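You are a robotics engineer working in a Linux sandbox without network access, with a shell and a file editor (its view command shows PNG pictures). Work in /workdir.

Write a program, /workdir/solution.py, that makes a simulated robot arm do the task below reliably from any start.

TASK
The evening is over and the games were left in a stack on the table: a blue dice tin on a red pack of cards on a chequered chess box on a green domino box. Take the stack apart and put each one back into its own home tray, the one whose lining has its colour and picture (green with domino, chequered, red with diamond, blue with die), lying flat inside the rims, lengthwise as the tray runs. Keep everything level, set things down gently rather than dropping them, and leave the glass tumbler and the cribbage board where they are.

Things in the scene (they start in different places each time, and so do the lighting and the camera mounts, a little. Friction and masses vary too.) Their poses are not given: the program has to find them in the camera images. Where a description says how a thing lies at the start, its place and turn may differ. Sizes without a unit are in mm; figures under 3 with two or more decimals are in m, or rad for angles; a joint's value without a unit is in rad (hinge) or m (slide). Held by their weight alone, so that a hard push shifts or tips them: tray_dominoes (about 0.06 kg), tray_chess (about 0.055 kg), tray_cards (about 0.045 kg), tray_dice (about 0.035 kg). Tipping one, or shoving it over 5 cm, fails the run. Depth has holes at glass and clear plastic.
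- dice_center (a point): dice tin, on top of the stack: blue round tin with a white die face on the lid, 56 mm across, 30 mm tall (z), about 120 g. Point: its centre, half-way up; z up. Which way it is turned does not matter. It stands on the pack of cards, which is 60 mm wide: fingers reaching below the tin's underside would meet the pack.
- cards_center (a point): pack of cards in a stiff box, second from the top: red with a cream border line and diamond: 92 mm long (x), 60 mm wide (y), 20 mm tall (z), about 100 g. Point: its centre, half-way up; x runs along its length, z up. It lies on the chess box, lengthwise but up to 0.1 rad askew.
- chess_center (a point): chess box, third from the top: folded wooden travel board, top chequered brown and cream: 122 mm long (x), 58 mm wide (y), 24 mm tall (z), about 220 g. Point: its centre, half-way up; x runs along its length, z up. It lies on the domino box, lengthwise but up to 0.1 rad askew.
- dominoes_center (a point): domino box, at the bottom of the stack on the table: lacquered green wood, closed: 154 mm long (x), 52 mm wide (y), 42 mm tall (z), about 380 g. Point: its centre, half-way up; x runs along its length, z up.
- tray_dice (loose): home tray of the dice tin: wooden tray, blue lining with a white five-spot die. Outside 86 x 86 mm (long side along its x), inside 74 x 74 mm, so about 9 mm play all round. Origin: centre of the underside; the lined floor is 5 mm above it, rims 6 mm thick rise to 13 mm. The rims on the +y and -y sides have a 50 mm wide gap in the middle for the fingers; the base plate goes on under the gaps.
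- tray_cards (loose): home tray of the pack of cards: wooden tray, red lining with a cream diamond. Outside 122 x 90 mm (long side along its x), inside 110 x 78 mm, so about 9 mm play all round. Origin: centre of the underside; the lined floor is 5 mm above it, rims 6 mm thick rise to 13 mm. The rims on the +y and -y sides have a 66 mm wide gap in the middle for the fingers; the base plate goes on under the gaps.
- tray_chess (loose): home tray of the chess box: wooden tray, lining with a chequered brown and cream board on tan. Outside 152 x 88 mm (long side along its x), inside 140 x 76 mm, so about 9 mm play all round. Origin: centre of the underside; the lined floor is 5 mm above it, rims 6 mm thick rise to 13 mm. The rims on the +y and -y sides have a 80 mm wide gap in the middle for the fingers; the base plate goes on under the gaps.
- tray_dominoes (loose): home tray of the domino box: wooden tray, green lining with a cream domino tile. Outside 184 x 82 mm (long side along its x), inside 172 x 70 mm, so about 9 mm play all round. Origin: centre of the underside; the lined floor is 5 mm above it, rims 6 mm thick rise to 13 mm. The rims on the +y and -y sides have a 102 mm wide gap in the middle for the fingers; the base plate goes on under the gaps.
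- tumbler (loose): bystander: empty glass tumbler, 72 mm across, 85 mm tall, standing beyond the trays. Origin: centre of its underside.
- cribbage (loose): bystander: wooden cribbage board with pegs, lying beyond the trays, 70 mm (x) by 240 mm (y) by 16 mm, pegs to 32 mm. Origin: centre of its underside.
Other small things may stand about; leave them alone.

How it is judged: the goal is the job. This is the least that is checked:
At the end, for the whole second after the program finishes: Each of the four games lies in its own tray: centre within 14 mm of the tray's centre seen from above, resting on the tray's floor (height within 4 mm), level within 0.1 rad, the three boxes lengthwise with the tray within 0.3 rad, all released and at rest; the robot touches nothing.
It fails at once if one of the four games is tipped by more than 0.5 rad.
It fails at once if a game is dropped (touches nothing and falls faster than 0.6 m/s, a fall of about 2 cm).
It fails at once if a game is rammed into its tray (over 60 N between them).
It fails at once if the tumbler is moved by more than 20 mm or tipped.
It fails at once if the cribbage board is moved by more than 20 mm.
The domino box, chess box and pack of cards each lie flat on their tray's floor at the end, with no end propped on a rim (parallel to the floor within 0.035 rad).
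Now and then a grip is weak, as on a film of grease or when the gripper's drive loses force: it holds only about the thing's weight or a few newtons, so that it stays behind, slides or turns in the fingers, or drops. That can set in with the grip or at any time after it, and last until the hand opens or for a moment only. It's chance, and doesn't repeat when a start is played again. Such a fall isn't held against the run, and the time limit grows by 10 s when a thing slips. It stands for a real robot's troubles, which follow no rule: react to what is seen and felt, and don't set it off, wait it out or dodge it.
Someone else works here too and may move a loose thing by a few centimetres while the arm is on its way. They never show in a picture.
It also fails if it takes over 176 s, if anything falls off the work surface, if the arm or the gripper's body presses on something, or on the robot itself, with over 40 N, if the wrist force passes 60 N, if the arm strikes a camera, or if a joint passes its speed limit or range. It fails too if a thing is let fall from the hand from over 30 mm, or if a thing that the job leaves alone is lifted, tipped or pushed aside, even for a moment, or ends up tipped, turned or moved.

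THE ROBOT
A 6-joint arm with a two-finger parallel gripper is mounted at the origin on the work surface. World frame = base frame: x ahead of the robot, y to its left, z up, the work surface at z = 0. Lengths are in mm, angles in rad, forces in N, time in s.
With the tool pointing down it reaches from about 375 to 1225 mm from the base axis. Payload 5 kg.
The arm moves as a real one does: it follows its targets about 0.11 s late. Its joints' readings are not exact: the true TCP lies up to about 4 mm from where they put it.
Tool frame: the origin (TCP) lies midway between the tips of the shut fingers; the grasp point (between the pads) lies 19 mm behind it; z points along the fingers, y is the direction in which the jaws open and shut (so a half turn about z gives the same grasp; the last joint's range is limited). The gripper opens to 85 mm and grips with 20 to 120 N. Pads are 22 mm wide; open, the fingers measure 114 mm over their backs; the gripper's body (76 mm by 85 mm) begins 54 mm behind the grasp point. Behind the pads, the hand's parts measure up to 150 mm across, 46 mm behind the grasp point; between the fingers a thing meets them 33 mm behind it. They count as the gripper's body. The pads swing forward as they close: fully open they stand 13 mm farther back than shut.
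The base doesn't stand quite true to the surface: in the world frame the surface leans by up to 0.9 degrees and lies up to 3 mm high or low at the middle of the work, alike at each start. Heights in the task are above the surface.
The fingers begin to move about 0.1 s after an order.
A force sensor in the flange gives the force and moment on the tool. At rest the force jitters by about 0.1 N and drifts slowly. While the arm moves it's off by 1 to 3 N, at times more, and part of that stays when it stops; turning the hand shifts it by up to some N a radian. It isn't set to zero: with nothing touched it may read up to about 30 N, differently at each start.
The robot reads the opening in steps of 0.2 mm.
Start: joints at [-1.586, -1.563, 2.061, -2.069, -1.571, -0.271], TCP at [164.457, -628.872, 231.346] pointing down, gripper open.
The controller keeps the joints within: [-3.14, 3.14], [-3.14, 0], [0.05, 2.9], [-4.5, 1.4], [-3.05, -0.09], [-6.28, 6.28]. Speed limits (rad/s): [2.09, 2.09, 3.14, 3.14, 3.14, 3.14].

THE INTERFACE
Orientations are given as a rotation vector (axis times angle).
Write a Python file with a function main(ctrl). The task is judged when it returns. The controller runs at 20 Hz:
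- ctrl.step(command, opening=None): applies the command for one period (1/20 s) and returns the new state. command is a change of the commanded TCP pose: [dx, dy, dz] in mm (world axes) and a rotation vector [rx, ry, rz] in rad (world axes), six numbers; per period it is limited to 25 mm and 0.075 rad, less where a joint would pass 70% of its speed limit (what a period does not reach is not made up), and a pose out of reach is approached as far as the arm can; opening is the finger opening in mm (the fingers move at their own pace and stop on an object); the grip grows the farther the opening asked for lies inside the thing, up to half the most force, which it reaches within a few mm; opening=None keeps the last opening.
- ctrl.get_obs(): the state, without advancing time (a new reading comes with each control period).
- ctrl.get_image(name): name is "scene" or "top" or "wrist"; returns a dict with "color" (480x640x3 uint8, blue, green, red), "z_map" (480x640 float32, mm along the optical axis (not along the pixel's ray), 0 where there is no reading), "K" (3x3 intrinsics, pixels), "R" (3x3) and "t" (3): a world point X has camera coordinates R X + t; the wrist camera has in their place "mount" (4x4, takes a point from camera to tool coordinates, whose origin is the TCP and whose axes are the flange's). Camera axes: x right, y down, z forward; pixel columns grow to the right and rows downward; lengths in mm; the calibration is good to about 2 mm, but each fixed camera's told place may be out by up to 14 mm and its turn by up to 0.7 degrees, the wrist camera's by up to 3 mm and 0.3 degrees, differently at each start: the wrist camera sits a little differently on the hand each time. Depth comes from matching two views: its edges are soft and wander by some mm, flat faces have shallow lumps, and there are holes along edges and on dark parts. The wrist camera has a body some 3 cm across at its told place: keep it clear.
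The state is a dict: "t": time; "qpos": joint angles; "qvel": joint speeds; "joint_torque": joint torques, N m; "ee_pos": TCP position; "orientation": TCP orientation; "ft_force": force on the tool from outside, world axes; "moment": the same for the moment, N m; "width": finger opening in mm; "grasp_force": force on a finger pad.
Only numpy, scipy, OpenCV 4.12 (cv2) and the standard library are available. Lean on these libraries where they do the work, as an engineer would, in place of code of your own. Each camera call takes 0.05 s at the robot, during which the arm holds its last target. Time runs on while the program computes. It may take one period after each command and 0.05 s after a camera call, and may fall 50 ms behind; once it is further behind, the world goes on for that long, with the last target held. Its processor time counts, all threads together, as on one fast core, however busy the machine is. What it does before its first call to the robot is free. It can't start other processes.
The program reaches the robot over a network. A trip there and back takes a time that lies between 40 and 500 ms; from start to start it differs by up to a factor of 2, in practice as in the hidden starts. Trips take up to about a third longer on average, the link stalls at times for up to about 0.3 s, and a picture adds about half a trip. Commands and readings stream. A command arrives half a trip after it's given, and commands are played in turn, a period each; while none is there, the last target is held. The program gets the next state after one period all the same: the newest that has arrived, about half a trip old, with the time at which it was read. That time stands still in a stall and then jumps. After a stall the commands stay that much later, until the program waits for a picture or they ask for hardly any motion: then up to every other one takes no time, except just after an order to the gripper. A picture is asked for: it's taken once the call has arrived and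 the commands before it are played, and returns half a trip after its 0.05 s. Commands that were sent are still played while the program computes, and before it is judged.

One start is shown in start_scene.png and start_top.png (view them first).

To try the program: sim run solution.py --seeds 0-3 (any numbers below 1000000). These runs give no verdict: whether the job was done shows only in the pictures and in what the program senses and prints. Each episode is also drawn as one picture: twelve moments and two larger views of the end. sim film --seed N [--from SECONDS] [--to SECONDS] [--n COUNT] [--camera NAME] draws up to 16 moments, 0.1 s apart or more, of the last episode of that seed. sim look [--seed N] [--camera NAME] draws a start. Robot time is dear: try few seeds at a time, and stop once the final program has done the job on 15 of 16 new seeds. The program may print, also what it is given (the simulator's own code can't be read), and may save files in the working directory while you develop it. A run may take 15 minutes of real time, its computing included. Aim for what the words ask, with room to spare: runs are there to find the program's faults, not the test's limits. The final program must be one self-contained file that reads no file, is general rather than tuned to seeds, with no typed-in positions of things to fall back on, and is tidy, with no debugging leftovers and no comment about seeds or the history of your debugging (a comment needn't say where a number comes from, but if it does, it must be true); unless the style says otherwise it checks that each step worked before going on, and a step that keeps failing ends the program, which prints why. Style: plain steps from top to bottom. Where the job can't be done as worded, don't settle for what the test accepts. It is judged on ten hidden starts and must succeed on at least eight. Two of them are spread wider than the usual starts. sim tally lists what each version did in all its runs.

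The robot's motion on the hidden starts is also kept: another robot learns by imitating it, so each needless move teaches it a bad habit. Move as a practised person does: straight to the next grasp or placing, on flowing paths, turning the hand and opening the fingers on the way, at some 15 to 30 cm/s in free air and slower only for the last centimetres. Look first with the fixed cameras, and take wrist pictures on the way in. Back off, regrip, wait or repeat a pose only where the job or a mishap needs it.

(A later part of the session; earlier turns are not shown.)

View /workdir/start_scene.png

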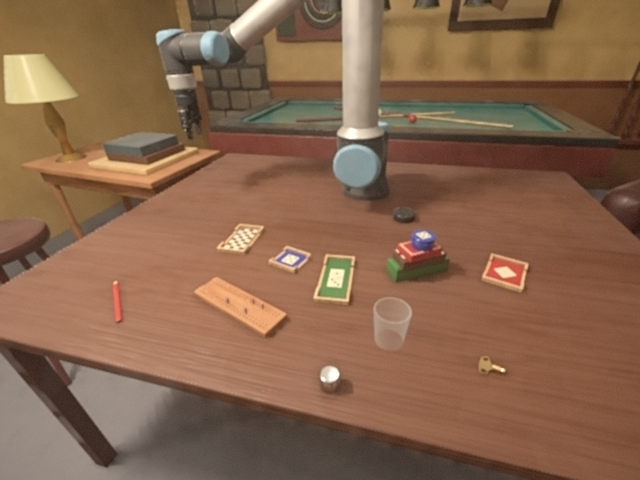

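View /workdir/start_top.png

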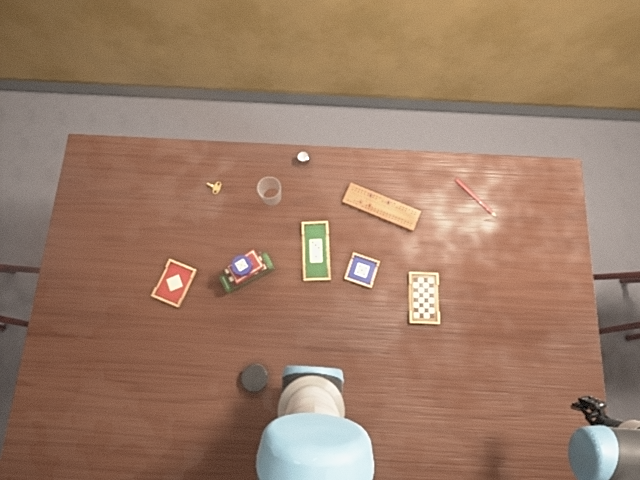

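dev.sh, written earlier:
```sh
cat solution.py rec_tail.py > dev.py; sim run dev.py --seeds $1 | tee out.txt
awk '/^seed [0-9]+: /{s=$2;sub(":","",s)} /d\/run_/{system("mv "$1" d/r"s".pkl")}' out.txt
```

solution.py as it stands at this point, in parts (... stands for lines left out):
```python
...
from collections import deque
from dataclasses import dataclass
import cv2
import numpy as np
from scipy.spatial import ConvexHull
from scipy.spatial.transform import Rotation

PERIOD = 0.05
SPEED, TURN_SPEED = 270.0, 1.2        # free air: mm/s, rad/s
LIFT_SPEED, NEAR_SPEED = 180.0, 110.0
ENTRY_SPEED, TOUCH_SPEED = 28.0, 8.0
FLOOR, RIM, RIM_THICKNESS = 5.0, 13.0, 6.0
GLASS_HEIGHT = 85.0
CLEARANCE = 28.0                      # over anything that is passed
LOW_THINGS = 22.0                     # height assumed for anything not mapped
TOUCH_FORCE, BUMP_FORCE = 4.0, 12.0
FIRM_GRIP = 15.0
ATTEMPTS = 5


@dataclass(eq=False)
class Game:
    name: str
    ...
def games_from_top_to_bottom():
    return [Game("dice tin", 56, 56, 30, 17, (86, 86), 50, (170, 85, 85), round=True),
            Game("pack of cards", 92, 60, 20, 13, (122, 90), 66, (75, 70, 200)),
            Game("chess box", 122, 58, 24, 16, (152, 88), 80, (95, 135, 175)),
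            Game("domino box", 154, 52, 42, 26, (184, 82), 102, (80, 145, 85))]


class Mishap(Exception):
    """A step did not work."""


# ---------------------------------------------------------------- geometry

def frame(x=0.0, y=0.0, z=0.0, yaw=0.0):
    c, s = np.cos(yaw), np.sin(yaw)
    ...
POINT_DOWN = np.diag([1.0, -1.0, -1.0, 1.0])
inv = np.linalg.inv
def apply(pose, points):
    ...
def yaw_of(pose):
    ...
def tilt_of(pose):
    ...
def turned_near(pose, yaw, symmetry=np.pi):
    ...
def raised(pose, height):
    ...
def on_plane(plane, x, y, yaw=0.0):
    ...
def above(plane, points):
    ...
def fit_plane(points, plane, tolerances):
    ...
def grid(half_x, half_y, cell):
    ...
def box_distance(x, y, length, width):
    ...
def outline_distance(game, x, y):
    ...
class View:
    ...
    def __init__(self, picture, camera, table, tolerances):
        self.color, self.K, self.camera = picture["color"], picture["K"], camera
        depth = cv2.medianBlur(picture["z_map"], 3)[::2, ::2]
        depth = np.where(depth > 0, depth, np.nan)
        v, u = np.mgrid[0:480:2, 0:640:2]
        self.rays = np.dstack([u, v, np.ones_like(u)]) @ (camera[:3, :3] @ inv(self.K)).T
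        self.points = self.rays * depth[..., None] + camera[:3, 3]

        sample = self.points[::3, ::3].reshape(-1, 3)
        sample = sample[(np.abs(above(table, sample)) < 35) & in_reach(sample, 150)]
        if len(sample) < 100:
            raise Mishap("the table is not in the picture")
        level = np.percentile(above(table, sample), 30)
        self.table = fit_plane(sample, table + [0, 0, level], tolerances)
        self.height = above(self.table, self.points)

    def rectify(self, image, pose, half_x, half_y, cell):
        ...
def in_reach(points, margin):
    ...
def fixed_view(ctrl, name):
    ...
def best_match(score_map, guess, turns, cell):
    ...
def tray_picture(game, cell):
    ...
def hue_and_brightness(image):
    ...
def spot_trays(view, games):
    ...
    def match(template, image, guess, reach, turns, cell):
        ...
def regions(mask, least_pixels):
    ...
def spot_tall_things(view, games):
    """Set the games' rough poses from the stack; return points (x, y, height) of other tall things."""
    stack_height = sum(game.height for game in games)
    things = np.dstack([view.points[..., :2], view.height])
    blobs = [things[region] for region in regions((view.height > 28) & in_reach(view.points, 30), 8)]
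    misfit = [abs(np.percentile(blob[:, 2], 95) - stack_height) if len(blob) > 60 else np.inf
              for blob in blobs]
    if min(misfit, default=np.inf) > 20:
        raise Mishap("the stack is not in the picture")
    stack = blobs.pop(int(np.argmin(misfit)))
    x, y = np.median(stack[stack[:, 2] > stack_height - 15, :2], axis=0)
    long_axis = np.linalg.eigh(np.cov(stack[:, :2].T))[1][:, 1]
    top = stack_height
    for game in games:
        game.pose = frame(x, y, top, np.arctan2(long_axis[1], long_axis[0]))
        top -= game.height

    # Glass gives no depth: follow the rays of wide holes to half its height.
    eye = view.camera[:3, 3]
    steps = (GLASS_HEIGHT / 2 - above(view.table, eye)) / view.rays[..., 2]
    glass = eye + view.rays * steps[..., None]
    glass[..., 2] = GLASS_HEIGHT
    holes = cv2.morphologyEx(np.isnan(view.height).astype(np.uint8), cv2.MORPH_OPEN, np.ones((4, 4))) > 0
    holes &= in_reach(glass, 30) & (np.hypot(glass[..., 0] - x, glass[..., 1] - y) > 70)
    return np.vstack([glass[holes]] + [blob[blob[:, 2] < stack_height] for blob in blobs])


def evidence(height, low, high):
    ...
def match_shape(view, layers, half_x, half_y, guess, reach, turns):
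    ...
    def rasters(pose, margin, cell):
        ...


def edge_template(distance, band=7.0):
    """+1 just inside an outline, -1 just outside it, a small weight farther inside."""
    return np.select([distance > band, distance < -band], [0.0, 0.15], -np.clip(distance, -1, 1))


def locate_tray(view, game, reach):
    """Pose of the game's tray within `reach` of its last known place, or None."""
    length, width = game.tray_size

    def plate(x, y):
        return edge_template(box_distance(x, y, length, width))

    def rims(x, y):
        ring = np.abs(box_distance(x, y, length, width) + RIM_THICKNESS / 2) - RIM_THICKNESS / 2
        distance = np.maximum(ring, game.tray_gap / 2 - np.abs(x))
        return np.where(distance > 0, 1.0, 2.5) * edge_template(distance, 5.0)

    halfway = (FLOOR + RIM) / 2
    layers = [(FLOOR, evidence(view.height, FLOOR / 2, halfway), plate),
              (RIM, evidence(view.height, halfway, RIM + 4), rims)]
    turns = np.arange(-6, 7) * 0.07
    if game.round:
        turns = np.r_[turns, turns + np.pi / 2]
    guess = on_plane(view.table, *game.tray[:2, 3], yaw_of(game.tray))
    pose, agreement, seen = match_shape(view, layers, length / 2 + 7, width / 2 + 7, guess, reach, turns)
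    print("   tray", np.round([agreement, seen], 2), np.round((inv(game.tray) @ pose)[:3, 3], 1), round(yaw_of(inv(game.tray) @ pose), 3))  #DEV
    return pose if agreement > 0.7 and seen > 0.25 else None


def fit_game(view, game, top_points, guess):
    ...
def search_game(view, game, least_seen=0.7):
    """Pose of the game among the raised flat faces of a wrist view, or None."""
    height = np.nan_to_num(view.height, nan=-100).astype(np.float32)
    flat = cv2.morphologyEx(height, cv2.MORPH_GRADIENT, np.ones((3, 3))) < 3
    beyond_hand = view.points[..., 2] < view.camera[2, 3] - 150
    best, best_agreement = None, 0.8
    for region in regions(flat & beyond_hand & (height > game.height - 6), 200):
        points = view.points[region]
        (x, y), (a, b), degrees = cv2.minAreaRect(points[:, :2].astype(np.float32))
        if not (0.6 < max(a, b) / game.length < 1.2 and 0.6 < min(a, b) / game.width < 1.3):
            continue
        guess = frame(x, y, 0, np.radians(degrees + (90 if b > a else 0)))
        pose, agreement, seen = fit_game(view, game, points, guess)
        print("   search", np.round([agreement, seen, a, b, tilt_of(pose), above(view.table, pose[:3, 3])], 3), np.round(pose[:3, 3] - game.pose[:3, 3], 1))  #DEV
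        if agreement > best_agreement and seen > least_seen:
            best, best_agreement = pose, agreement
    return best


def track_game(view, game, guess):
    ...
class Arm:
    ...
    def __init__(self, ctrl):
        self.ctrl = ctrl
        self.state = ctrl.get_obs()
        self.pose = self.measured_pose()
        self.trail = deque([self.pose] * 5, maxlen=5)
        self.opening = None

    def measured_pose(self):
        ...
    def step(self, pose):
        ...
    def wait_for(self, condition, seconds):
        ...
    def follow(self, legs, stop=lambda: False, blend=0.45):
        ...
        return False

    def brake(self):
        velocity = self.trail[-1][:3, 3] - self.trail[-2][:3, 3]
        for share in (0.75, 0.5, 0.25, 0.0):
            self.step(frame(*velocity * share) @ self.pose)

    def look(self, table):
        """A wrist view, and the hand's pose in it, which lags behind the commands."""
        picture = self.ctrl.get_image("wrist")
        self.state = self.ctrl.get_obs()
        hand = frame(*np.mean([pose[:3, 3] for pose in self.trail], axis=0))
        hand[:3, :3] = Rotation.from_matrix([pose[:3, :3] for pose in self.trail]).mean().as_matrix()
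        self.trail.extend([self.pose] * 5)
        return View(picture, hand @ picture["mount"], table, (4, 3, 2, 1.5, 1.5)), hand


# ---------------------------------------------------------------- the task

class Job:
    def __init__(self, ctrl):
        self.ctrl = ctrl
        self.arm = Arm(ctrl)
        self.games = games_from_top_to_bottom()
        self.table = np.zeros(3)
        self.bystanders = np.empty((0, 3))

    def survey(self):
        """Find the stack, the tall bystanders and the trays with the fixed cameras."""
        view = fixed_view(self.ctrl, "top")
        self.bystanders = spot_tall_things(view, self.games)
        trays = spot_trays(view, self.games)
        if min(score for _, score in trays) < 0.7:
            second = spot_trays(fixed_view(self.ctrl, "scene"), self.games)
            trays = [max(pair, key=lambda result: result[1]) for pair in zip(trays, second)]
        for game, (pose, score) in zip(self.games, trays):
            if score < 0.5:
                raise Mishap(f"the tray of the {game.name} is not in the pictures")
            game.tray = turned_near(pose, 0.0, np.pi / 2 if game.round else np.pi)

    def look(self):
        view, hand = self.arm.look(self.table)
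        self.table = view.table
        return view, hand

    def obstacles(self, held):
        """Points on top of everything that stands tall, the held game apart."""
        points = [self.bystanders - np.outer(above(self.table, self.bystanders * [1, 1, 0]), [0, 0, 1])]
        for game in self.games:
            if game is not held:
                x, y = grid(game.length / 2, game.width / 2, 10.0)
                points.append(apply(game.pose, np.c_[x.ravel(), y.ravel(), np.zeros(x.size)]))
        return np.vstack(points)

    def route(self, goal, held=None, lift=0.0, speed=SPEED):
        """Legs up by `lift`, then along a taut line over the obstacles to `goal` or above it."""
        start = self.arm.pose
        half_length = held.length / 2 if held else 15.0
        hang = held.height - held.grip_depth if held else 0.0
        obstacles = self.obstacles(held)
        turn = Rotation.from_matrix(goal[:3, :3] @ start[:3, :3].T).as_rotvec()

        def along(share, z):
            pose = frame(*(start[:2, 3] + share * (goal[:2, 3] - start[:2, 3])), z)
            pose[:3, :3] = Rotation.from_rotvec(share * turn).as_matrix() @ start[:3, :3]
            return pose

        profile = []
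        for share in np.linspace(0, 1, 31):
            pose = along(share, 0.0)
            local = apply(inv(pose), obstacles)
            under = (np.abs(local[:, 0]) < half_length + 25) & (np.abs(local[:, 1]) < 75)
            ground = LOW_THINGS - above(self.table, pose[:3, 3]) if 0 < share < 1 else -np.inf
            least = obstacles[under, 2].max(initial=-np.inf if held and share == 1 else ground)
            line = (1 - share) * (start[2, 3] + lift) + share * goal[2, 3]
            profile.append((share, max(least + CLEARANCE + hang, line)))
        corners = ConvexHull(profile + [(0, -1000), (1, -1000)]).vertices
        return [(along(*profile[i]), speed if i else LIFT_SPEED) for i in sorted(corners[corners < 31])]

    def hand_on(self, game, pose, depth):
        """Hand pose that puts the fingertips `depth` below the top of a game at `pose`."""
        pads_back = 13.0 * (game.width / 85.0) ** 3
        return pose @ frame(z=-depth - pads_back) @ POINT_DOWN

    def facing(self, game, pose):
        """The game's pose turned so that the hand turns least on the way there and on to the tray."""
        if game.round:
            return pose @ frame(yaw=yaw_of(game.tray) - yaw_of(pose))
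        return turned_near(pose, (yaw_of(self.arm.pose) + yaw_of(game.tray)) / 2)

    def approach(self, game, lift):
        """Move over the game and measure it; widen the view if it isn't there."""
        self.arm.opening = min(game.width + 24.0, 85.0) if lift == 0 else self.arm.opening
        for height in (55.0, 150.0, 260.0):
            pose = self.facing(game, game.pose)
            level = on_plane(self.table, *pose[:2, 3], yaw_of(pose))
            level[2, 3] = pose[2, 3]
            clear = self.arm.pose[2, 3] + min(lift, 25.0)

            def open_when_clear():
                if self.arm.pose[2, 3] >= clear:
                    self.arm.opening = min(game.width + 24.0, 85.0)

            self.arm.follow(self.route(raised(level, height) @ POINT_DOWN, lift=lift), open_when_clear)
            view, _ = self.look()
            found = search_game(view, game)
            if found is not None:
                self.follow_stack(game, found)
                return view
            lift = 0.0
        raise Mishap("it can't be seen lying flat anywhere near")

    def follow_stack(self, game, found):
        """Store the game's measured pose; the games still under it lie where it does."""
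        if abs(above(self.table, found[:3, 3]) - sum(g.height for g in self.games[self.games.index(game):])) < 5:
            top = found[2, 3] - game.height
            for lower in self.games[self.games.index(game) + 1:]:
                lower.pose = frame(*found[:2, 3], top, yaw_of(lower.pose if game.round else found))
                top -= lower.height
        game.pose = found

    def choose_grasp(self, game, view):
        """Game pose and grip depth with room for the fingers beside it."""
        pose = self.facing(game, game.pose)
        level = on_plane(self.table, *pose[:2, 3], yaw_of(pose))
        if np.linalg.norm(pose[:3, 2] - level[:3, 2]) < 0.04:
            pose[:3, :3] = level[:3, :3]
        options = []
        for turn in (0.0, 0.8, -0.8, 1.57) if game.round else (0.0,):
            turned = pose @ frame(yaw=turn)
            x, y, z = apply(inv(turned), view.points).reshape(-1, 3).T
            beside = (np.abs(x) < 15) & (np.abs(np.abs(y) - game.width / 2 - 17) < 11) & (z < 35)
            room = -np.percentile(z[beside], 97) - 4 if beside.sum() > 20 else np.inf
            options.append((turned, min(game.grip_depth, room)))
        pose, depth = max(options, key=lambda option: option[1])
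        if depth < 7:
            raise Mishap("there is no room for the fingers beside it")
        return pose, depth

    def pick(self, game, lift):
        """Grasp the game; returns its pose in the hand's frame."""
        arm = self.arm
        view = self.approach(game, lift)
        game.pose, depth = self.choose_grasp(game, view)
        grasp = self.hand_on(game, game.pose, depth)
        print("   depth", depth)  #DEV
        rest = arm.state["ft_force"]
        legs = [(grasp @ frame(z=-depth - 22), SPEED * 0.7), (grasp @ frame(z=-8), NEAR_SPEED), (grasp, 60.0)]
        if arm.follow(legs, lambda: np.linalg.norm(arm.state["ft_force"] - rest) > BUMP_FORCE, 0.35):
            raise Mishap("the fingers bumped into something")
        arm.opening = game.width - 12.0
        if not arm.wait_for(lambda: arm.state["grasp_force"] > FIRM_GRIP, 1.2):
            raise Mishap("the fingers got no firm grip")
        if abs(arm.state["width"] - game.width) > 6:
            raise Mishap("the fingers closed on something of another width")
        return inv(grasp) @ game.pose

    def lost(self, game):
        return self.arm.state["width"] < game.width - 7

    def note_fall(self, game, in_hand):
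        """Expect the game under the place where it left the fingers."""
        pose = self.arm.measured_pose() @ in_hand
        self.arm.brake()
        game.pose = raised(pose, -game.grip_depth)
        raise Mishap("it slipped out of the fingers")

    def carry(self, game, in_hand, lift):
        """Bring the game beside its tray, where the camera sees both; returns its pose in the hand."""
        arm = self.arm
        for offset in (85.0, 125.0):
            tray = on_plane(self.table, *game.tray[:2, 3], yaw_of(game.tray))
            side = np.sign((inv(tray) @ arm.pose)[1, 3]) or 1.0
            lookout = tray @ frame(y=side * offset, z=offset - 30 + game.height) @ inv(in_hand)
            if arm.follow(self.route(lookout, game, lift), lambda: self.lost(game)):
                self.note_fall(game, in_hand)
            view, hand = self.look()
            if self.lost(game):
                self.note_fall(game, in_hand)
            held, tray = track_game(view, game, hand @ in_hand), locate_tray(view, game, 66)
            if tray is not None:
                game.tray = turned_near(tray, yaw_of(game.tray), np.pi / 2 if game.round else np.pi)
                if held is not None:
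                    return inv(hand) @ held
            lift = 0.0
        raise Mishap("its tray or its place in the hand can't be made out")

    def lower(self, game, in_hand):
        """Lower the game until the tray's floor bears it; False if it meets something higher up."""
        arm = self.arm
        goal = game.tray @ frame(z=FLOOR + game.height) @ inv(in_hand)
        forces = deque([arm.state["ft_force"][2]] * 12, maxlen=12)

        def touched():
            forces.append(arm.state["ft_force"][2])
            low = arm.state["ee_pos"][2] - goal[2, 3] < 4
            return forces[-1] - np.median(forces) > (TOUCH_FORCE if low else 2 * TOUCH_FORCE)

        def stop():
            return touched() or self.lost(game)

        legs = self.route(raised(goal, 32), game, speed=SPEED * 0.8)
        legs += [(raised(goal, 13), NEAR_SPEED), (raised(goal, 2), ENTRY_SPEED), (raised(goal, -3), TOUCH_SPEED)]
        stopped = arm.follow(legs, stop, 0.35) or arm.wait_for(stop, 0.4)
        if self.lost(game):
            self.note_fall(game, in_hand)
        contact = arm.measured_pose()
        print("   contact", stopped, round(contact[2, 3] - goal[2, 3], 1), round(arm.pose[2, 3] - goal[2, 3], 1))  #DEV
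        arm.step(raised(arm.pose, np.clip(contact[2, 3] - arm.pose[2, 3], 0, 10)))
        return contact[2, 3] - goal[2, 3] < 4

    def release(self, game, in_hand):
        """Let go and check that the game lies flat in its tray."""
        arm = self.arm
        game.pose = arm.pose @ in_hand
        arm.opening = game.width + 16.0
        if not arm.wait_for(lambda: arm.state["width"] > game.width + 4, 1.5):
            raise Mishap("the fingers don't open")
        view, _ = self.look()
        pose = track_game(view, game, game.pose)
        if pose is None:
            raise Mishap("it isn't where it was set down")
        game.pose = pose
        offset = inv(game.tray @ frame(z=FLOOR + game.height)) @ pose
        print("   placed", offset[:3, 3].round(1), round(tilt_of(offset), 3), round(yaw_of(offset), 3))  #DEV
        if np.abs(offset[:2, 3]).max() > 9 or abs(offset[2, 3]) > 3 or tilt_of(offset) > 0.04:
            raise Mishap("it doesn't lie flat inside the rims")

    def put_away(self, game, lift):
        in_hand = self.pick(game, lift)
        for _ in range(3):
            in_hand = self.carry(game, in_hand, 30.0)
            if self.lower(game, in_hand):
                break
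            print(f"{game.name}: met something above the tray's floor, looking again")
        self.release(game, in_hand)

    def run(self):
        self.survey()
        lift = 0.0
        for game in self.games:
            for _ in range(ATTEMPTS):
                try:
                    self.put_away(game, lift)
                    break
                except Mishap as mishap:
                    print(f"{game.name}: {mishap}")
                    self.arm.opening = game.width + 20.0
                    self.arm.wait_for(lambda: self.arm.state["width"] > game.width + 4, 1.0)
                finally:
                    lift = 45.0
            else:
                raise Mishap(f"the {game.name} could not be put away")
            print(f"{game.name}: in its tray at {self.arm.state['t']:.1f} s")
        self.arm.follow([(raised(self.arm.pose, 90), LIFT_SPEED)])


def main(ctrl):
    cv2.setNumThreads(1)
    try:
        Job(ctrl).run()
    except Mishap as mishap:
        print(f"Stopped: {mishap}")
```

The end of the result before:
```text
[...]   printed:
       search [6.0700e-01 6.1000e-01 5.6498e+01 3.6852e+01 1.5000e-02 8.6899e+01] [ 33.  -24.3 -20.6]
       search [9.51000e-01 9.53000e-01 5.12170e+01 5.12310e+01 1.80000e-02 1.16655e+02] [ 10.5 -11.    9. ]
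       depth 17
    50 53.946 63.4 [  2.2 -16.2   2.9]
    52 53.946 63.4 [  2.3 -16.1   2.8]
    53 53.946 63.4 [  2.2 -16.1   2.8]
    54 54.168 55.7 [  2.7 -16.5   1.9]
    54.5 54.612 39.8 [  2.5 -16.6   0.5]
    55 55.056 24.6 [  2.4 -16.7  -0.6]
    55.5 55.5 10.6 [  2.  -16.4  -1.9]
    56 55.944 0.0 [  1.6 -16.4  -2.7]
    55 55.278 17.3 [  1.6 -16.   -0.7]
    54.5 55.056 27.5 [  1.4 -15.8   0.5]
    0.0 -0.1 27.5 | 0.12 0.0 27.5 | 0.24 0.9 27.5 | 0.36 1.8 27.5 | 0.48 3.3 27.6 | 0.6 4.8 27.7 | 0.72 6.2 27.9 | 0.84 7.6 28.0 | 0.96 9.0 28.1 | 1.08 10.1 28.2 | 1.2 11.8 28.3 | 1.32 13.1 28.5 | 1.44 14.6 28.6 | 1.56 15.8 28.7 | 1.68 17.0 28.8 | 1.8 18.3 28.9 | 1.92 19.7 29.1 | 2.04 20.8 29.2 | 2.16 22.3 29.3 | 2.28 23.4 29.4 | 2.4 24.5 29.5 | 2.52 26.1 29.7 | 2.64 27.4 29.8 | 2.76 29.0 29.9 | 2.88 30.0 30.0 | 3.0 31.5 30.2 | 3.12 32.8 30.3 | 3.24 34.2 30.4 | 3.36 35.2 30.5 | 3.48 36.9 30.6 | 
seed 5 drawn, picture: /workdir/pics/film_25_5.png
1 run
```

```bash
cd /workdir; python3 - <<'E'
s=open('solution.py').read()
def rep(a,b):
    global s
    assert s.count(a)==1,a
    s=s.replace(a,b)
rep('ENTRY_SPEED, TOUCH_SPEED = 28.0, 8.0','ENTRY_SPEED, TOUCH_SPEED = 24.0, 5.0\nLAG_WEIGHTS = (0.02, 0.04, 0.10, 0.16, 0.32, 0.30, 0.06)   # of the last commands in the arm\'s pose\nINNER_RADIUS = 410.0                  # paths keep this far from the base axis')
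rep('LOW_THINGS = 22.0 ','LOW_THINGS = 15.0 ')
rep('FIRM_GRIP = 15.0','FIRM_GRIP, LIGHT_GRIP = 15.0, 21.0\nGRIP_PER_MM = 33.0')
rep('''    """A step did not work."""
''','''    """A step did not work; the fingers may be opened and the game tried again."""


class GiveUp(Exception):
    """The job can't go on."""
''')
rep('raise Mishap("the table is not','raise GiveUp("the table is not')
rep('raise Mishap("the stack is not','raise GiveUp("the stack is not')
rep('deque([self.pose] * 5, maxlen=5)','deque([self.pose] * len(LAG_WEIGHTS), maxlen=len(LAG_WEIGHTS))')
a=s.index('    def look(self, table)');
s=s[:a]+'''    def look(self, table):
        """A wrist view, and the hand's pose in it, which lags behind the commands."""
        self.step(self.pose)
        picture = self.ctrl.get_image("wrist")
        self.state = self.ctrl.get_obs()
        trail = np.array(self.trail)
        hand = frame(*np.average(trail[:, :3, 3], axis=0, weights=LAG_WEIGHTS))
        hand[:3, :3] = Rotation.from_matrix(trail[:, :3, :3]).mean(LAG_WEIGHTS).as_matrix()
        measured = self.measured_pose()
        if np.linalg.norm(measured[:3, 3] - self.pose[:3, 3]) > 4:   # a limit cut some command short
            print("   RESYNC", measured[:3, 3] - self.pose[:3, 3])  #DEV
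            self.pose = hand = measured
        self.trail.extend([self.pose] * len(LAG_WEIGHTS))
        return View(picture, hand @ picture["mount"], table, (4, 3, 2, 1.5, 1.5)), hand


# ---------------------------------------------------------------- the task

def tray_symmetry(game):
    return np.pi / 2 if game.round else np.pi


def open_width(game):
    return min(game.width + 24.0, 85.0)


def hand_on(game, depth):
    """Hand pose that puts the gripping fingertips `depth` below the game's top."""
    pads_back = 13.0 * (game.width / 85.0) ** 3
    return game.pose @ frame(z=-depth - pads_back) @ POINT_DOWN


def home_pose(game):
    return game.tray @ frame(z=FLOOR + game.height)


def is_home(game):
    """Whether the game lies flat on its tray's floor, lengthwise and near the middle."""
    offset = turned_near(inv(home_pose(game)) @ game.pose, 0.0)
    print("   placed", offset[:3, 3].round(1), round(tilt_of(offset), 3), round(yaw_of(offset), 3))  #DEV
    return (np.linalg.norm(offset[:2, 3]) < 9 and abs(offset[2, 3]) < 2.5
            and tilt_of(offset) < (0.06 if game.round else 0.03)
            and (game.round or abs(yaw_of(offset)) < 0.15))


class Job:
    def __init__(self, ctrl):
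        self.ctrl = ctrl
        self.arm = Arm(ctrl)
        self.games = games_from_top_to_bottom()
        self.table = np.zeros(3)
        self.bystanders = np.empty((0, 3))

    def survey(self):
        """Find the stack, the tall bystanders and the trays with the fixed cameras."""
        view = fixed_view(self.ctrl, "top")
        self.bystanders = spot_tall_things(view, self.games)
        self.find_trays(view, self.games)

    def find_trays(self, top_view, games):
        trays = spot_trays(top_view, games)
        if min(score for _, score in trays) < 0.65:
            second = spot_trays(fixed_view(self.ctrl, "scene"), games)
            trays = [max(pair, key=lambda result: result[1]) for pair in zip(trays, second)]
        for game, (pose, score) in zip(games, trays):
            if score < 0.45:
                raise GiveUp(f"the tray of the {game.name} is not in the pictures")
            game.tray = turned_near(pose, 0.0, tray_symmetry(game))

    def look(self):
        view, hand = self.arm.look(self.table)
        self.table = view.table
        return view, hand

    def measure_tray(self, game, view):
        tray = locate_tray(view, game)
        if tray is not None:
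            game.tray = turned_near(tray, yaw_of(game.tray), tray_symmetry(game))
        return tray is not None

    def obstacles(self, held):
        """Points on top of everything that stands tall, the held game apart."""
        bystanders = self.bystanders.copy()
        bystanders[:, 2] += bystanders[:, :2] @ self.table[:2] + self.table[2]
        points = [bystanders]
        for game in self.games:
            if game is not held:
                x, y = grid(game.length / 2, game.width / 2, 10.0)
                points.append(apply(game.pose, np.c_[x.ravel(), y.ravel(), np.zeros(x.size)]))
        return np.vstack(points)

    def route(self, goal, held=None, lift=0.0, speed=SPEED):
        """Legs up by `lift`, then along a taut line over the obstacles to `goal` or above it."""
        start = self.arm.pose
        shares = np.linspace(0, 1, 31)
        line = np.linspace(start[:3, 3] + [0, 0, lift], goal[:3, 3], len(shares))
        turn = Rotation.from_matrix(goal[:3, :3] @ start[:3, :3].T).as_rotvec()

        # Bow the line outward where it would come too close to the base.
        radius = np.linalg.norm(line[:, :2], axis=1)
        bow = shares * (1 - shares)
        shortfall = min(INNER_RADIUS, radius[0], radius[-1]) - radius
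        line[:, :2] *= (1 + bow * max(0.0, np.max(shortfall[1:-1] / bow[1:-1])) / radius)[:, None]

        half_length = held.length / 2 if held else 15.0
        hang = held.height - held.grip_depth if held else 0.0
        obstacles = self.obstacles(held)
        poses = []
        for share, point in zip(shares, line):
            pose = frame(*point)
            pose[:3, :3] = Rotation.from_rotvec(share * turn).as_matrix() @ start[:3, :3]
            local = apply(inv(frame(*point, yaw_of(pose))), obstacles)
            under = (np.abs(local[:, 0]) < half_length + 25) & (np.abs(local[:, 1]) < 75)
            ground = point[2] - above(self.table, point) + LOW_THINGS
            pose[2, 3] = max(point[2], obstacles[under, 2].max(initial=ground) + CLEARANCE + hang)
            poses.append(pose)

        heights = np.array([pose[2, 3] for pose in poses])
        corners = np.sort(ConvexHull(np.r_[np.c_[shares, heights], [[0, -1e3], [1, -1e3]]]).vertices)[:-2]
        for pose, height in zip(poses, np.interp(shares, shares[corners], heights[corners])):
            pose[2, 3] = height
        return [(poses[0], LIFT_SPEED)] + [(pose, speed) for pose in poses[1:]]

    def level_pose(self, game):
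        """The game's pose, levelled and turned so that the hand turns least to it and on to its tray."""
        if game.round:
            yaw = yaw_of(game.tray)
        else:
            yaw = yaw_of(turned_near(game.pose, (yaw_of(self.arm.pose) + yaw_of(game.tray)) / 2))
        pose = on_plane(self.table, 0, 0, yaw)
        pose[:3, 3] = game.pose[:3, 3]
        return pose

    def approach(self, game, lift):
        """Move over the game and measure it; look from higher up if it isn't there."""
        arm = self.arm
        clear = arm.pose[2, 3] + lift / 2

        def open_when_clear():
            if arm.pose[2, 3] >= clear or lift == 0:
                arm.opening = open_width(game)

        for height in (55.0, 150.0, 260.0):
            arm.follow(self.route(raised(self.level_pose(game), height) @ POINT_DOWN, lift=lift),
                       open_when_clear)
            view, _ = self.look()
            found = search_game(view, game)
            if found is not None:
                game.pose = found
                self.update_stack(game)
                return view
            lift = 0.0
        raise GiveUp(f"the {game.name} can't be seen lying flat anywhere near")

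    def update_stack(self, game):
        """If the game is still on the stack, the games under it lie where it does."""
        under = self.games[self.games.index(game) + 1:]
        x, y, top = game.pose[:3, 3] - [0, 0, game.height]
        if abs(above(self.table, np.array([x, y, top])) - sum(lower.height for lower in under)) < 3:
            for lower in under:
                lower.pose = frame(x, y, top, yaw_of(lower.pose if game.round else game.pose))
                top -= lower.height

    def choose_grasp(self, game, view):
        """Game pose and grip depth with room for the fingers beside it."""
        pose = self.level_pose(game)
        if np.linalg.norm(pose[:3, 2] - game.pose[:3, 2]) > 0.04:
            pose = game.pose @ frame(yaw=yaw_of(inv(game.pose) @ pose))
        options = []
        for turn in (0.0, 0.8, -0.8, 1.57) if game.round else (0.0,):
            turned = pose @ frame(yaw=turn)
            x, y, z = apply(inv(turned), view.points).reshape(-1, 3).T
            beside = (np.abs(x) < 15) & (np.abs(np.abs(y) - game.width / 2 - 17) < 11) & (z < 35)
            room = -np.percentile(z[beside], 97) - 4 if beside.sum() > 20 else np.inf
            options.append((turned, min(game.grip_depth, room)))
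        pose, depth = max(options, key=lambda option: option[1])
        if depth < 7:
            raise Mishap("there is no room for the fingers beside it")
        return pose, depth

    def grasp(self, game, view):
        """Go down and grip the game; returns its pose in the hand's frame."""
        arm = self.arm
        game.pose, depth = self.choose_grasp(game, view)
        hand = hand_on(game, depth)
        if depth < game.grip_depth: print("   depth", depth)  #DEV
        rest = arm.state["ft_force"]
        legs = [(hand @ frame(z=-depth - 22), SPEED * 0.7), (hand @ frame(z=-8), NEAR_SPEED), (hand, 60.0)]
        if arm.follow(legs, lambda: np.linalg.norm(arm.state["ft_force"] - rest) > BUMP_FORCE, 0.35):
            arm.step(raised(arm.pose, np.clip(arm.state["ee_pos"][2] - arm.pose[2, 3], 0, 20)))
            raise Mishap("the fingers bumped into something")
        arm.opening = game.width - 12.0
        if not arm.wait_for(lambda: arm.state["grasp_force"] > FIRM_GRIP, 1.2):
            raise Mishap("the fingers got no firm grip")
        if abs(arm.state["width"] - game.width) > 6:
            raise Mishap("the fingers closed on something of another width")
        return inv(hand) @ game.pose

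    def lost(self, game):
        return self.arm.state["width"] < game.width - 7

    def check_held(self, game, in_hand):
        """If the game has left the fingers, stop and expect it below where that happened."""
        if self.lost(game):
            game.pose = raised(self.arm.measured_pose() @ in_hand, -game.grip_depth)
            self.arm.brake()
            raise Mishap("it slipped out of the fingers")

    def carry(self, game, in_hand):
        """Bring the game beside its tray, where the camera sees both; returns its pose in the hand."""
        arm = self.arm
        arm.opening = game.width - 12.0
        for attempt, (aside, height, lift) in enumerate([(85, 55, 30), (120, 100, 0), (120, 100, 0)]):
            if attempt == 2:
                self.find_trays(fixed_view(self.ctrl, "top"), [game])
            tray = on_plane(self.table, *game.tray[:2, 3], yaw_of(game.tray))
            side = np.sign((inv(tray) @ arm.pose)[1, 3]) or 1.0
            # The camera sits off the hand's centre line, so it sees past the game sooner on one side.
            lookout = tray @ frame(y=side * aside - 8, z=height + game.height) @ inv(in_hand)
            arm.follow(self.route(lookout, game, lift), lambda: self.lost(game))
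            self.check_held(game, in_hand)
            view, hand = self.look()
            self.check_held(game, in_hand)
            held = track_game(view, game, hand @ in_hand)
            if self.measure_tray(game, view) and held is not None:
                return inv(hand) @ held
        raise GiveUp(f"the {game.name} in the hand, or its tray, can't be made out")

    def lower(self, game, in_hand):
        """Lower the game until the tray's floor bears it; False if it meets something higher up."""
        arm = self.arm
        goal = home_pose(game) @ inv(in_hand)
        forces = deque([arm.state["ft_force"][2]] * 14, maxlen=14)

        def gap():
            return arm.state["ee_pos"][2] - goal[2, 3]

        def stop():
            forces.append(arm.state["ft_force"][2])
            touched = forces[-1] - np.median(forces) > (TOUCH_FORCE if gap() < 4 else 2 * TOUCH_FORCE)
            return touched or self.lost(game)

        # A lighter grip makes the fingers springy, which softens the touch.
        arm.opening = arm.state["width"] + (arm.state["grasp_force"] - LIGHT_GRIP) / GRIP_PER_MM
        legs = self.route(raised(goal, 38), game, speed=SPEED * 0.8)
        legs += [(raised(goal, 12), NEAR_SPEED), (raised(goal, 1), ENTRY_SPEED), (raised(goal, -3), TOUCH_SPEED)]
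        if not arm.follow(legs, stop, 0.35):
            arm.wait_for(stop, 0.4)
        self.check_held(game, in_hand)
        contact_gap = gap()
        print("   contact", round(contact_gap, 1), round(arm.pose[2, 3] - goal[2, 3], 1), round(forces[-1] - np.median(forces), 1), round(arm.state["grasp_force"]))  #DEV
        arm.step(raised(arm.pose, np.clip(arm.state["ee_pos"][2] - arm.pose[2, 3], 0, 20)))
        return contact_gap < 4

    def let_go(self, game):
        self.arm.opening = game.width + 16.0
        if not self.arm.wait_for(lambda: self.arm.state["width"] > game.width + 3, 2.0):
            raise GiveUp("the fingers don't open")

    def put_away(self, game, lift):
        view = self.approach(game, lift)
        near_tray = np.linalg.norm(game.pose[:2, 3] - game.tray[:2, 3]) < 40
        if near_tray and self.measure_tray(game, view) and is_home(game):
            return

        in_hand = self.grasp(game, view)
        for _ in range(3):
            in_hand = self.carry(game, in_hand)
            if self.lower(game, in_hand):
                break
            print(f"{game.name}: it met something above the tray's floor")

        game.pose = self.arm.pose @ in_hand
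        self.let_go(game)
        pose = track_game(self.look()[0], game, game.pose)
        if pose is None:
            raise Mishap("it isn't where it was set down")
        game.pose = pose
        if not is_home(game):
            raise Mishap("it doesn't lie flat inside the rims")

    def run(self):
        self.survey()
        lift = 0.0
        for game in self.games:
            for _ in range(ATTEMPTS):
                try:
                    self.put_away(game, lift)
                    break
                except Mishap as mishap:
                    print(f"{game.name}: {mishap} at {self.arm.state['t']:.1f} s")
                    self.let_go(game)
                finally:
                    lift = 45.0
            else:
                raise GiveUp(f"the {game.name} could not be put away in {ATTEMPTS} tries")
            print(f"{game.name}: in its tray at {self.arm.state['t']:.1f} s")
        self.arm.follow([(raised(self.arm.pose, 80), LIFT_SPEED)])


def main(ctrl):
    cv2.setNumThreads(1)
    try:
        Job(ctrl).run()
    except GiveUp as reason:
        print(f"Stopped: {reason}")
'''
rep('def locate_tray(view, game, reach):\n    """Pose of the game\'s tray within `reach` of its last known place, or None."""','def locate_tray(view, game):\n    """Pose of the game\'s tray within some 65 mm of its last known place, or None."""')
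rep('width / 2 + 7, guess, reach, turns)','width / 2 + 7, guess, 66, turns)')
rep('''print("   search", np.round([agreement, seen, a, b, tilt_of(pose), above(view.table, pose[:3, 3])], 3), np.round(pose[:3, 3] - game.pose[:3, 3], 1))''','''agreement > .7 and print("   search", *np.round([agreement, seen, tilt_of(pose), above(view.table, pose[:3, 3])], 2), np.round(pose[:3, 3] - game.pose[:3, 3], 1))''')
open('solution.py','w').write(s)
E
bash dev.sh 2-7
```

```text
seed 2: ran (67.34 s, 0.67 s of it while the program computed)
  peaks (forces smoothed over 0.04 s; joint_speed as a share of its limit): {'wrist_N': 26.49, 'joint_speed': 0.33}; upsets: ['tray_dominoes was moved 19 mm at 35.2 s']
  printed:
       search 0.94 0.95 0.02 116.46 [-5.8  0.9  1.1]
       track [0.9  0.85] [-0.   0.  -0.7] [-0.     0.009  0.   ]
       tray [0.94 0.7 ] [-10.   -6.    6.4] 0.012
       contact -0.9 -2.3 8.5 18
       track [0.96 0.98] [ 0.  -0.   0.5] [-0.001  0.007  0.   ]
       placed [-0.   0.  -0.4] 0.007 0.0
    dice tin: in its tray at 11.0 s
       search 0.96 0.95 0.02 86.56 [-6.6 -4.6  0. ]
       track [0.95 0.74] [ 1.  -0.  -0.5] [-0.     0.001 -0.024]
       tray [0.95 0.46] [-13.  -2.   9.] 0.012
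       contact -0.5 -2.1 6.8 11
       track [0.97 0.86] [-0.  -0.   0.6] [-0.001  0.002  0.012]
       placed [-0.  -0.   0.1] 0.002 0.012
    pack of cards: in its tray at 20.5 s
       search 0.95 0.96 0.02 66.52 [-1.7  0.7 -0.1]
       track [0.93 0.63] [-0.   0.  -0.6] [ 0.     0.    -0.024]
       tray [0.96 0.48] [-9.  -5.   3.4] 0.012
       contact -0.8 -2.1 8.5 11
       track [0.95 0.73] [ 0.  -0.   0.5] [-0.002  0.001  0.   ]
       placed [-0.   0.  -0.3] 0.003 0.0
    chess box: in its tray at 29.5 s
       search 0.94 0.97 0.02 42.52 [ 0.6  1.7 -0.1]
       track [0.92 0.58] [ 1.   0.  -0.3] [-0.001  0.002  0.   ]
       tray [0.93 0.6 ] [  7.  -14.    8.7] -0.012
       contact -3.0 -3.0 -0.3 0
    domino box: it isn't where it was set down at 38.9 s
       search 0.97 0.74 0.01 42.47 [27.9 94.3 -4. ]
       track [0.93 0.57] [-1.  -0.   0.5] [-0.     0.001  0.   ]
       tray [0.95 0.46] [0.  2.  0.2] 0.0
       contact -3.0 -3.0 0.2 0
    domino box: it isn't where it was set down at 45.9 s
       search 0.98 0.8 0.01 42.52 [23.6 76.8 -3.8]
       depth 25.300863503030005
       track [0.92 0.58] [ 1.  -0.   0.4] [-0.001  0.001  0.   ]
       tray [0.94 0.49] [-0.  -1.  -0.3] 0.0
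       contact -3.0 -3.0 -0.0 0
    domino box: it isn't where it was set down at 52.6 s
       search 0.99 0.76 0.01 42.49 [29.2 79.6 -3.6]
       depth 21.06241345199494
       track [0.92 0.59] [ 1.  -0.   0.5] [-0.001  0.002 -0.012]
       tray [0.93 0.48] [ 0.  -0.   0.3] -0.0
       contact -3.0 -3.0 0.1 0
    domino box: it isn't where it was set down at 59.3 s
       search 0.97 0.79 0.01 42.5 [27.4 74.2 -4. ]
       depth 25.190031196836784
       track [0.92 0.57] [ 0.  -0.   0.6] [-0.001  0.001 -0.012]
       tray [0.94 0.47] [-0.  0. -0.] -0.0
       contact -3.0 -3.0 -0.0 0
    domino box: it isn't where it was set down at 65.9 s
    Stopped: the domino box could not be put away in 5 tries
    d/run_299696.pkl
seed 3: ran (42.43 s, 0.79 s of it while the program computed)
  peaks (forces smoothed over 0.04 s; joint_speed as a share of its limit): {'wrist_N': 22.45, 'joint_speed': 0.43}; upsets: ['tray_dominoes was moved 25 mm at 2.9 s']
  printed:
       search 0.94 0.93 0.01 115.8 [ 6.7 11.   4.8]
       track [0.91 0.82] [ 1.   0.  -1.1] [0.002 0.004 0.   ]
       tray [0.9  0.82] [3.  8.  2.7] -0.012
       contact -1.1 -2.6 7.2 21
       track [0.96 0.98] [ 0.  -0.   0.5] [0.001 0.005 0.   ]
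       placed [-0.   0.  -0.7] 0.005 0.0
    dice tin: in its tray at 10.1 s
       search 0.95 0.94 0.01 86.18 [ 2.3 -3.8  0.4]
       track [0.94 0.7 ] [ 0.   0.  -1.3] [-0.001  0.     0.024]
       tray [0.94 0.52] [ 1.   8.  10.7] 0.012
       contact -0.5 -1.6 6.5 17
       track [0.96 0.83] [-0.  -0.   0.5] [-0.001  0.001 -0.012]
       placed [-0. -0.  0.] 0.001 -0.012
    pack of cards: in its tray at 18.0 s
       search 0.91 0.96 0.01 66.17 [-0.9 -0.3 -0.4]
       track [0.93 0.61] [-1. -0. -1.] [-0.001  0.     0.012]
       tray [0.95 0.44] [-2.   7.  13.6] 0.012
       contact -0.7 -1.6 5.5 11
       track [0.94 0.72] [-0.  -0.   0.5] [ 0.     0.001 -0.012]
       placed [ 0.   0.  -0.1] 0.001 -0.012
    chess box: in its tray at 27.9 s
       search 0.91 0.96 0.01 42.31 [ 1.3 -0.1  0. ]
       track [0.92 0.56] [-0.   0.  -0.8] [-0.001  0.003  0.   ]
       tray [0.96 0.3 ] [-20.   28.    7.9] -0.024
       contact -3.0 -3.0 0.2 0
    domino box: it isn't where it was set down at 37.8 s
    Stopped: the domino box can't be seen lying flat anywhere near
    d/run_601859.pkl
seed 4: ran (53.76 s, 0.75 s of it while the program computed)
  peaks (forces smoothed over 0.04 s; joint_speed as a share of its limit): {'wrist_N': 20.33, 'joint_speed': 0.48}
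  printed:
       search 0.96 0.96 0.01 116.4 [10.3 -2.8 -1.3]
       track [0.89 0.84] [ 1.   1.  -0.2] [0.001 0.002 0.   ]
       tray [0.94 0.75] [ 9.  -6.   7.6] 0.0
       contact -0.0 -1.0 8.2 20
       track [0.97 0.98] [-0. -1.  0.] [-0.002  0.004  0.   ]
       placed [-0. -1.  0.] 0.005 0.0
    dice tin: in its tray at 12.1 s
       search 0.96 0.94 0.01 86.58 [-3.1  0.4  0. ]
       track [0.95 0.63] [-0.   0.  -0.5] [0.    0.001 0.012]
       tray [0.94 0.61] [10.  -5.   3.9] -0.012
       contact -0.4 -1.3 9.3 11
       track [0.96 0.75] [ 1.  -0.   0.5] [-0.001  0.001 -0.012]
       placed [ 1.  -0.   0.2] 0.001 -0.012
    pack of cards: in its tray at 21.6 s
       search 0.93 0.96 0.01 66.47 [-0.8  3.6 -0.2]
       track [0.94 0.59] [-0.   0.  -0.5] [0.001 0.001 0.   ]
       tray [0.95 0.53] [ 7.  -5.   0.7] 0.024
       contact -0.5 -1.3 5.2 5
       track [0.94 0.68] [ 0.  -0.   0.5] [-0.001  0.002  0.   ]
       placed [-0.   0.  -0.1] 0.002 0.0
    chess box: in its tray at 29.6 s
       search 0.92 0.96 0.01 42.51 [ 1.6 -3.   0. ]
       track [0.92 0.54] [-1.  -0.  -0.2] [-0.     0.004  0.012]
       tray [0.93 0.56] [10.  -6.   6.1] 0.0
       contact -3.0 -3.0 0.3 0
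    domino box: it isn't where it was set down at 39.2 s
       search 0.92 0.79 0.25 47.66 [ 3.  68.9  1.9]
       depth 25.47604282323359
       track [0.92 0.55] [-0.  -0.   0.1] [-0.003  0.001  0.012]
       tray [0.95 0.48] [ 1.  -0.   0.1] -0.012
       contact -3.0 -3.0 0.2 0
    domino box: it isn't where it was set down at 46.0 s
       search 0.97 0.81 0.01 42.47 [14.1 71.2 -3.5]
       depth 13.32230646313392
       track [0.93 0.58] [ 1.  -0.   0.1] [0.002 0.001 0.012]
       tray [0.93 0.51] [-1.  -4.  -0.5] 0.0
       contact 0.1 -0.7 9.7 5
       track [0.93 0.67] [ 0.  -0.   0.5] [-0.001  0.001 -0.012]
       placed [ 0.  -0.   0.5] 0.002 -0.012
    domino box: in its tray at 51.6 s
    d/run_496815.pkl
seed 5: ran (52.05 s, 1.24 s of it while the program computed)
  peaks (forces smoothed over 0.04 s; joint_speed as a share of its limit): {'wrist_N': 48.11, 'joint_speed': 0.3}
  printed:
       search 0.95 0.95 0.02 116.68 [ 10.6 -11.6   9.1]
       track [0.91 0.82] [ 1.   0.  -0.4] [0.    0.007 0.   ]
       tray [0.94 0.63] [ 5.2 -1.6  0.6] 0.022
       contact 0.0 -0.9 8.9 19
       track [0.97 0.97] [ 0.  -0.   0.4] [-0.002  0.007  0.   ]
       placed [ 0.  -0.   0.5] 0.007 0.0
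    dice tin: in its tray at 10.0 s
       search 0.96 0.95 0.02 86.79 [ 3.7 -4.6  0.1]
       track [0.95 0.62] [ 1.  -0.  -0.3] [ 0.001 -0.    -0.012]
       tray [0.95 0.44] [ 7.  -6.   4.4] 0.012
       contact 1.0 -0.2 14.6 10
       track [0.96 0.75] [-0.  -0.   0.6] [0.002 0.001 0.   ]
       placed [-0.  -0.   1.6] 0.002 0.0
    pack of cards: in its tray at 18.1 s
       search 0.93 0.96 0.02 66.68 [-1.9  4.1 -0.2]
       track [0.94 0.58] [ 1.  -1.  -0.2] [-0.    -0.001 -0.   ]
       tray [0.96 0.37] [ 7.  -3.   1.4] -0.012
       contact 4.0 0.7 21.0 10
    chess box: it met something above the tray's floor
    chess box: it slipped out of the fingers at 25.5 s
       search 0.98 0.82 0.02 24.49 [-15.6 -62.7   7. ]
       depth 14.082541994152766
       track [0.94 0.59] [-0.   0.  -0.6] [ 0.     0.    -0.012]
       tray [0.95 0.36] [-1.5  7.9 -0.2] 0.106
       contact 0.4 -0.5 10.1 12
       track [0.96 0.7 ] [ 1.  -0.   0.5] [-0. -0. -0.]
       placed [ 1. -0.  1.] 0.0 -0.0
    chess box: in its tray at 31.4 s
       search 0.94 0.97 0.02 42.64 [ 1.8 -4.8  0.2]
       track [0.94 0.55] [-0.   0.1 -3.8] [-0.002 -0.017 -0.   ]
       tray [0.95 0.41] [11.   6.  -2.4] -0.012
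       contact -3.0 -3.0 -0.2 0
    domino box: it isn't where it was set down at 43.0 s
       search 0.99 0.61 0.02 42.63 [-45.5 -97.9  -0.7]
       search 0.95 0.81 0.02 42.56 [-45.5 -98.4  -0.7]
       depth 17.249579845350496
       track [0.95 0.56] [ 0.  -1.   0.1] [-0.     0.002  0.   ]
       tray [0.95 0.46] [ 1.  -1.  -0.3] -0.012
       contact 0.7 -0.2 9.7 5
       track [0.95 0.64] [0.  1.  0.5] [ 0.003  0.002 -0.012]
       placed [0.  1.  1.2] 0.003 -0.012
    domino box: in its tray at 49.9 s
    d/run_331185.pkl
seed 6: ran (56.0 s, 0.67 s of it while the program computed)
  peaks (forces smoothed over 0.04 s; joint_speed as a share of its limit): {'wrist_N': 45.52, 'joint_speed': 0.31}
  printed:
       search 0.95 0.95 0.01 115.78 [ 5.  -4.  12.8]
       track [0.92 0.85] [ 1.   0.  -1.1] [-0.002 -0.    -0.   ]
       tray [0.92 0.68] [ 6.  -1.   8.5] -0.012
       contact -0.9 -1.9 9.5 26
       track [0.96 0.98] [ 1.  -1.   0.5] [-0.001  0.004  0.   ]
       placed [ 1.  -1.  -0.4] 0.004 0.0
    dice tin: in its tray at 8.3 s
       search 0.96 0.94 0.01 86.11 [ 3.  -1.2 -0. ]
       track [0.95 0.72] [ 0.   0.  -0.8] [-0.001 -0.    -0.   ]
       tray [0.92 0.55] [ 7.  -2.   6.6] 0.012
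       contact -0.6 -2.7 11.0 23
       track [0.96 0.87] [ 1.  -1.   0.5] [ 0.    -0.    -0.012]
       placed [ 1.  -1.  -0.1] 0.001 -0.012
    pack of cards: in its tray at 17.0 s
       search 0.9 0.95 0.01 66.15 [-3.8  1.9  0.1]
       track [0.94 0.62] [ 0.  -1.  -1.1] [0.    0.001 0.   ]
       tray [0.93 0.49] [ 2.  -4.  10.5] -0.024
       contact -0.8 -1.7 8.9 17
       track [0.93 0.74] [-0.  -0.   0.5] [ 0.001  0.    -0.012]
       placed [ 0.   0.  -0.3] 0.001 -0.012
    chess box: in its tray at 24.7 s
       search 0.91 0.96 0.01 42.28 [-3.2  1.5 -0.3]
       track [0.92 0.57] [ 0.  -1.  -0.6] [0.    0.003 0.   ]
       tray [0.94 0.44] [ 9.  -3.   4.3] -0.012
       contact -3.0 -3.0 -0.1 0
    domino box: it isn't where it was set down at 33.9 s
       search 0.95 0.8 0.02 42.21 [-17.5 -70.4  -1.4]
       depth 24.443049243036036
       track [0.93 0.58] [ 1.  -1.  -0.5] [0.    0.001 0.012]
       tray [0.95 0.43] [ 0.   1.  -0.4] -0.012
       contact -3.0 -3.0 -0.0 0
    domino box: it isn't where it was set down at 40.6 s
       search 0.96 0.8 0.02 42.23 [ -6.9 -95.7  -0.7]
       track [0.92 0.57] [-1.  -1.  -0.5] [-0.001  0.002  0.012]
       tray [0.95 0.42] [ 0.  -0.   0.1] -0.0
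       contact -3.0 -3.0 -0.0 0
    domino box: it isn't where it was set down at 47.7 s
       search 0.99 0.72 0.02 42.25 [-17.3 -93.9  -0.8]
       depth 19.970572709404482
       track [0.93 0.6 ] [ 1.  -1.  -0.6] [-0.     0.001  0.   ]
       tray [0.92 0.46] [ 0.  -0.   0.1] 0.0
       contact -0.5 -1.2 6.7 5
       track [0.92 0.69] [0.  1.  0.5] [ 0.001  0.001 -0.012]
       placed [0. 1. 0.] 0.001 -0.012
    domino box: in its tray at 53.8 s
    d/run_467287.pkl
seed 7: ran (61.98 s, 0.69 s of it while the program computed)
  peaks (forces smoothed over 0.04 s; joint_speed as a share of its limit): {'wrist_N': 17.83, 'joint_speed': 0.5}
  printed:
       search 0.95 0.95 0.02 116.76 [ 3.  -0.2  6.5]
       track [0.9  0.84] [ 0.   1.  -0.4] [0.005 0.008 0.   ]
       tray [0.95 0.62] [-1.  -2.  -0.4] 0.0
       contact 0.4 -0.7 4.2 17
       track [0.97 0.98] [-0.  -0.   0.4] [-0.001  0.006  0.   ]
       placed [-0.  -0.   0.7] 0.006 0.0
    dice tin: in its tray at 9.7 s
       search 0.97 0.96 0.01 86.82 [ 1.4 -1.5  0.1]
       track [0.94 0.7 ] [ 2.   1.  -0.3] [0.001 0.    0.012]
       tray [0.94 0.59] [-5.   1.   8.7] 0.0
       contact -0.2 -1.2 4.8 10
       track [0.97 0.83] [-0.  -0.   0.5] [-0.001  0.002 -0.012]
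       placed [-0.  -0.   0.3] 0.002 -0.012
    pack of cards: in its tray at 18.1 s
       search 0.95 0.95 0.01 66.68 [-3.2 -2.6 -0.1]
       track [0.94 0.61] [ 0.   1.  -0.3] [0.001 0.    0.   ]
       tray [0.95 0.49] [-2.  -0.   6.9] -0.012
       contact -0.5 -1.3 6.0 11
       track [0.96 0.71] [-0.  -0.   0.5] [-0.001  0.001  0.   ]
       placed [-0. -0.  0.] 0.002 0.0
    chess box: in its tray at 25.1 s
       search 0.94 0.96 0.01 42.65 [ 2.6  2.6 -0.1]
       track [0.92 0.57] [-0.   1.   0.1] [0.001 0.003 0.   ]
       tray [0.95 0.39] [-3.   0.   3.3] -0.012
       contact -3.0 -3.0 -0.1 0
    domino box: it isn't where it was set down at 33.3 s
       search 0.98 0.76 0.02 42.61 [ 22.8 -90.2  -0.4]
       depth 21.78335893233768
       track [0.92 0.58] [1. 1. 0.] [0.    0.002 0.012]
       tray [0.96 0.41] [ 0.   0.  -0.4] 0.0
       contact -3.0 -3.0 -0.1 0
    domino box: it isn't where it was set down at 40.0 s
       search 0.98 0.75 0.02 42.65 [ 21.4 -90.2  -0. ]
       depth 21.660584988548177
       track [0.93 0.58] [1. 1. 0.] [0.001 0.002 0.012]
       tray [0.96 0.41] [ 0.   0.  -0.9] 0.012
       contact -3.0 -3.0 -0.2 0
    domino box: it isn't where it was set down at 47.0 s
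       search 0.98 0.74 0.02 42.64 [ 21.2 -87.4   0.9]
       depth 21.136899498551426
       track [0.94 0.58] [-0.  1. -0.] [0.    0.002 0.012]
       tray [0.96 0.42] [-0.  -0.   0.9] 0.0
       contact -3.0 -3.0 -0.1 0
    domino box: it isn't where it was set down at 53.7 s
       search 0.98 0.74 0.02 42.63 [ 21.  -87.1  -0. ]
       depth 25.4663809370633
       track [0.93 0.57] [1.  1.  0.1] [0.    0.003 0.012]
       tray [0.95 0.39] [0. 1. 0.] -0.012
       contact -3.0 -3.0 -0.1 0
    domino box: it isn't where it was set down at 60.5 s
    Stopped: the domino box could not be put away in 5 tries
    d/run_658594.pkl
seed 2 drawn, picture: /workdir/pics/film_31_2.png
seed 3 drawn, picture: /workdir/pics/film_31_3.png
seed 4 drawn, picture: /workdir/pics/film_31_4.png
seed 5 drawn, picture: /workdir/pics/film_31_5.png
seed 6 drawn, picture: /workdir/pics/film_31_6.png
seed 7 drawn, picture: /workdir/pics/film_31_7.png
6 run
```

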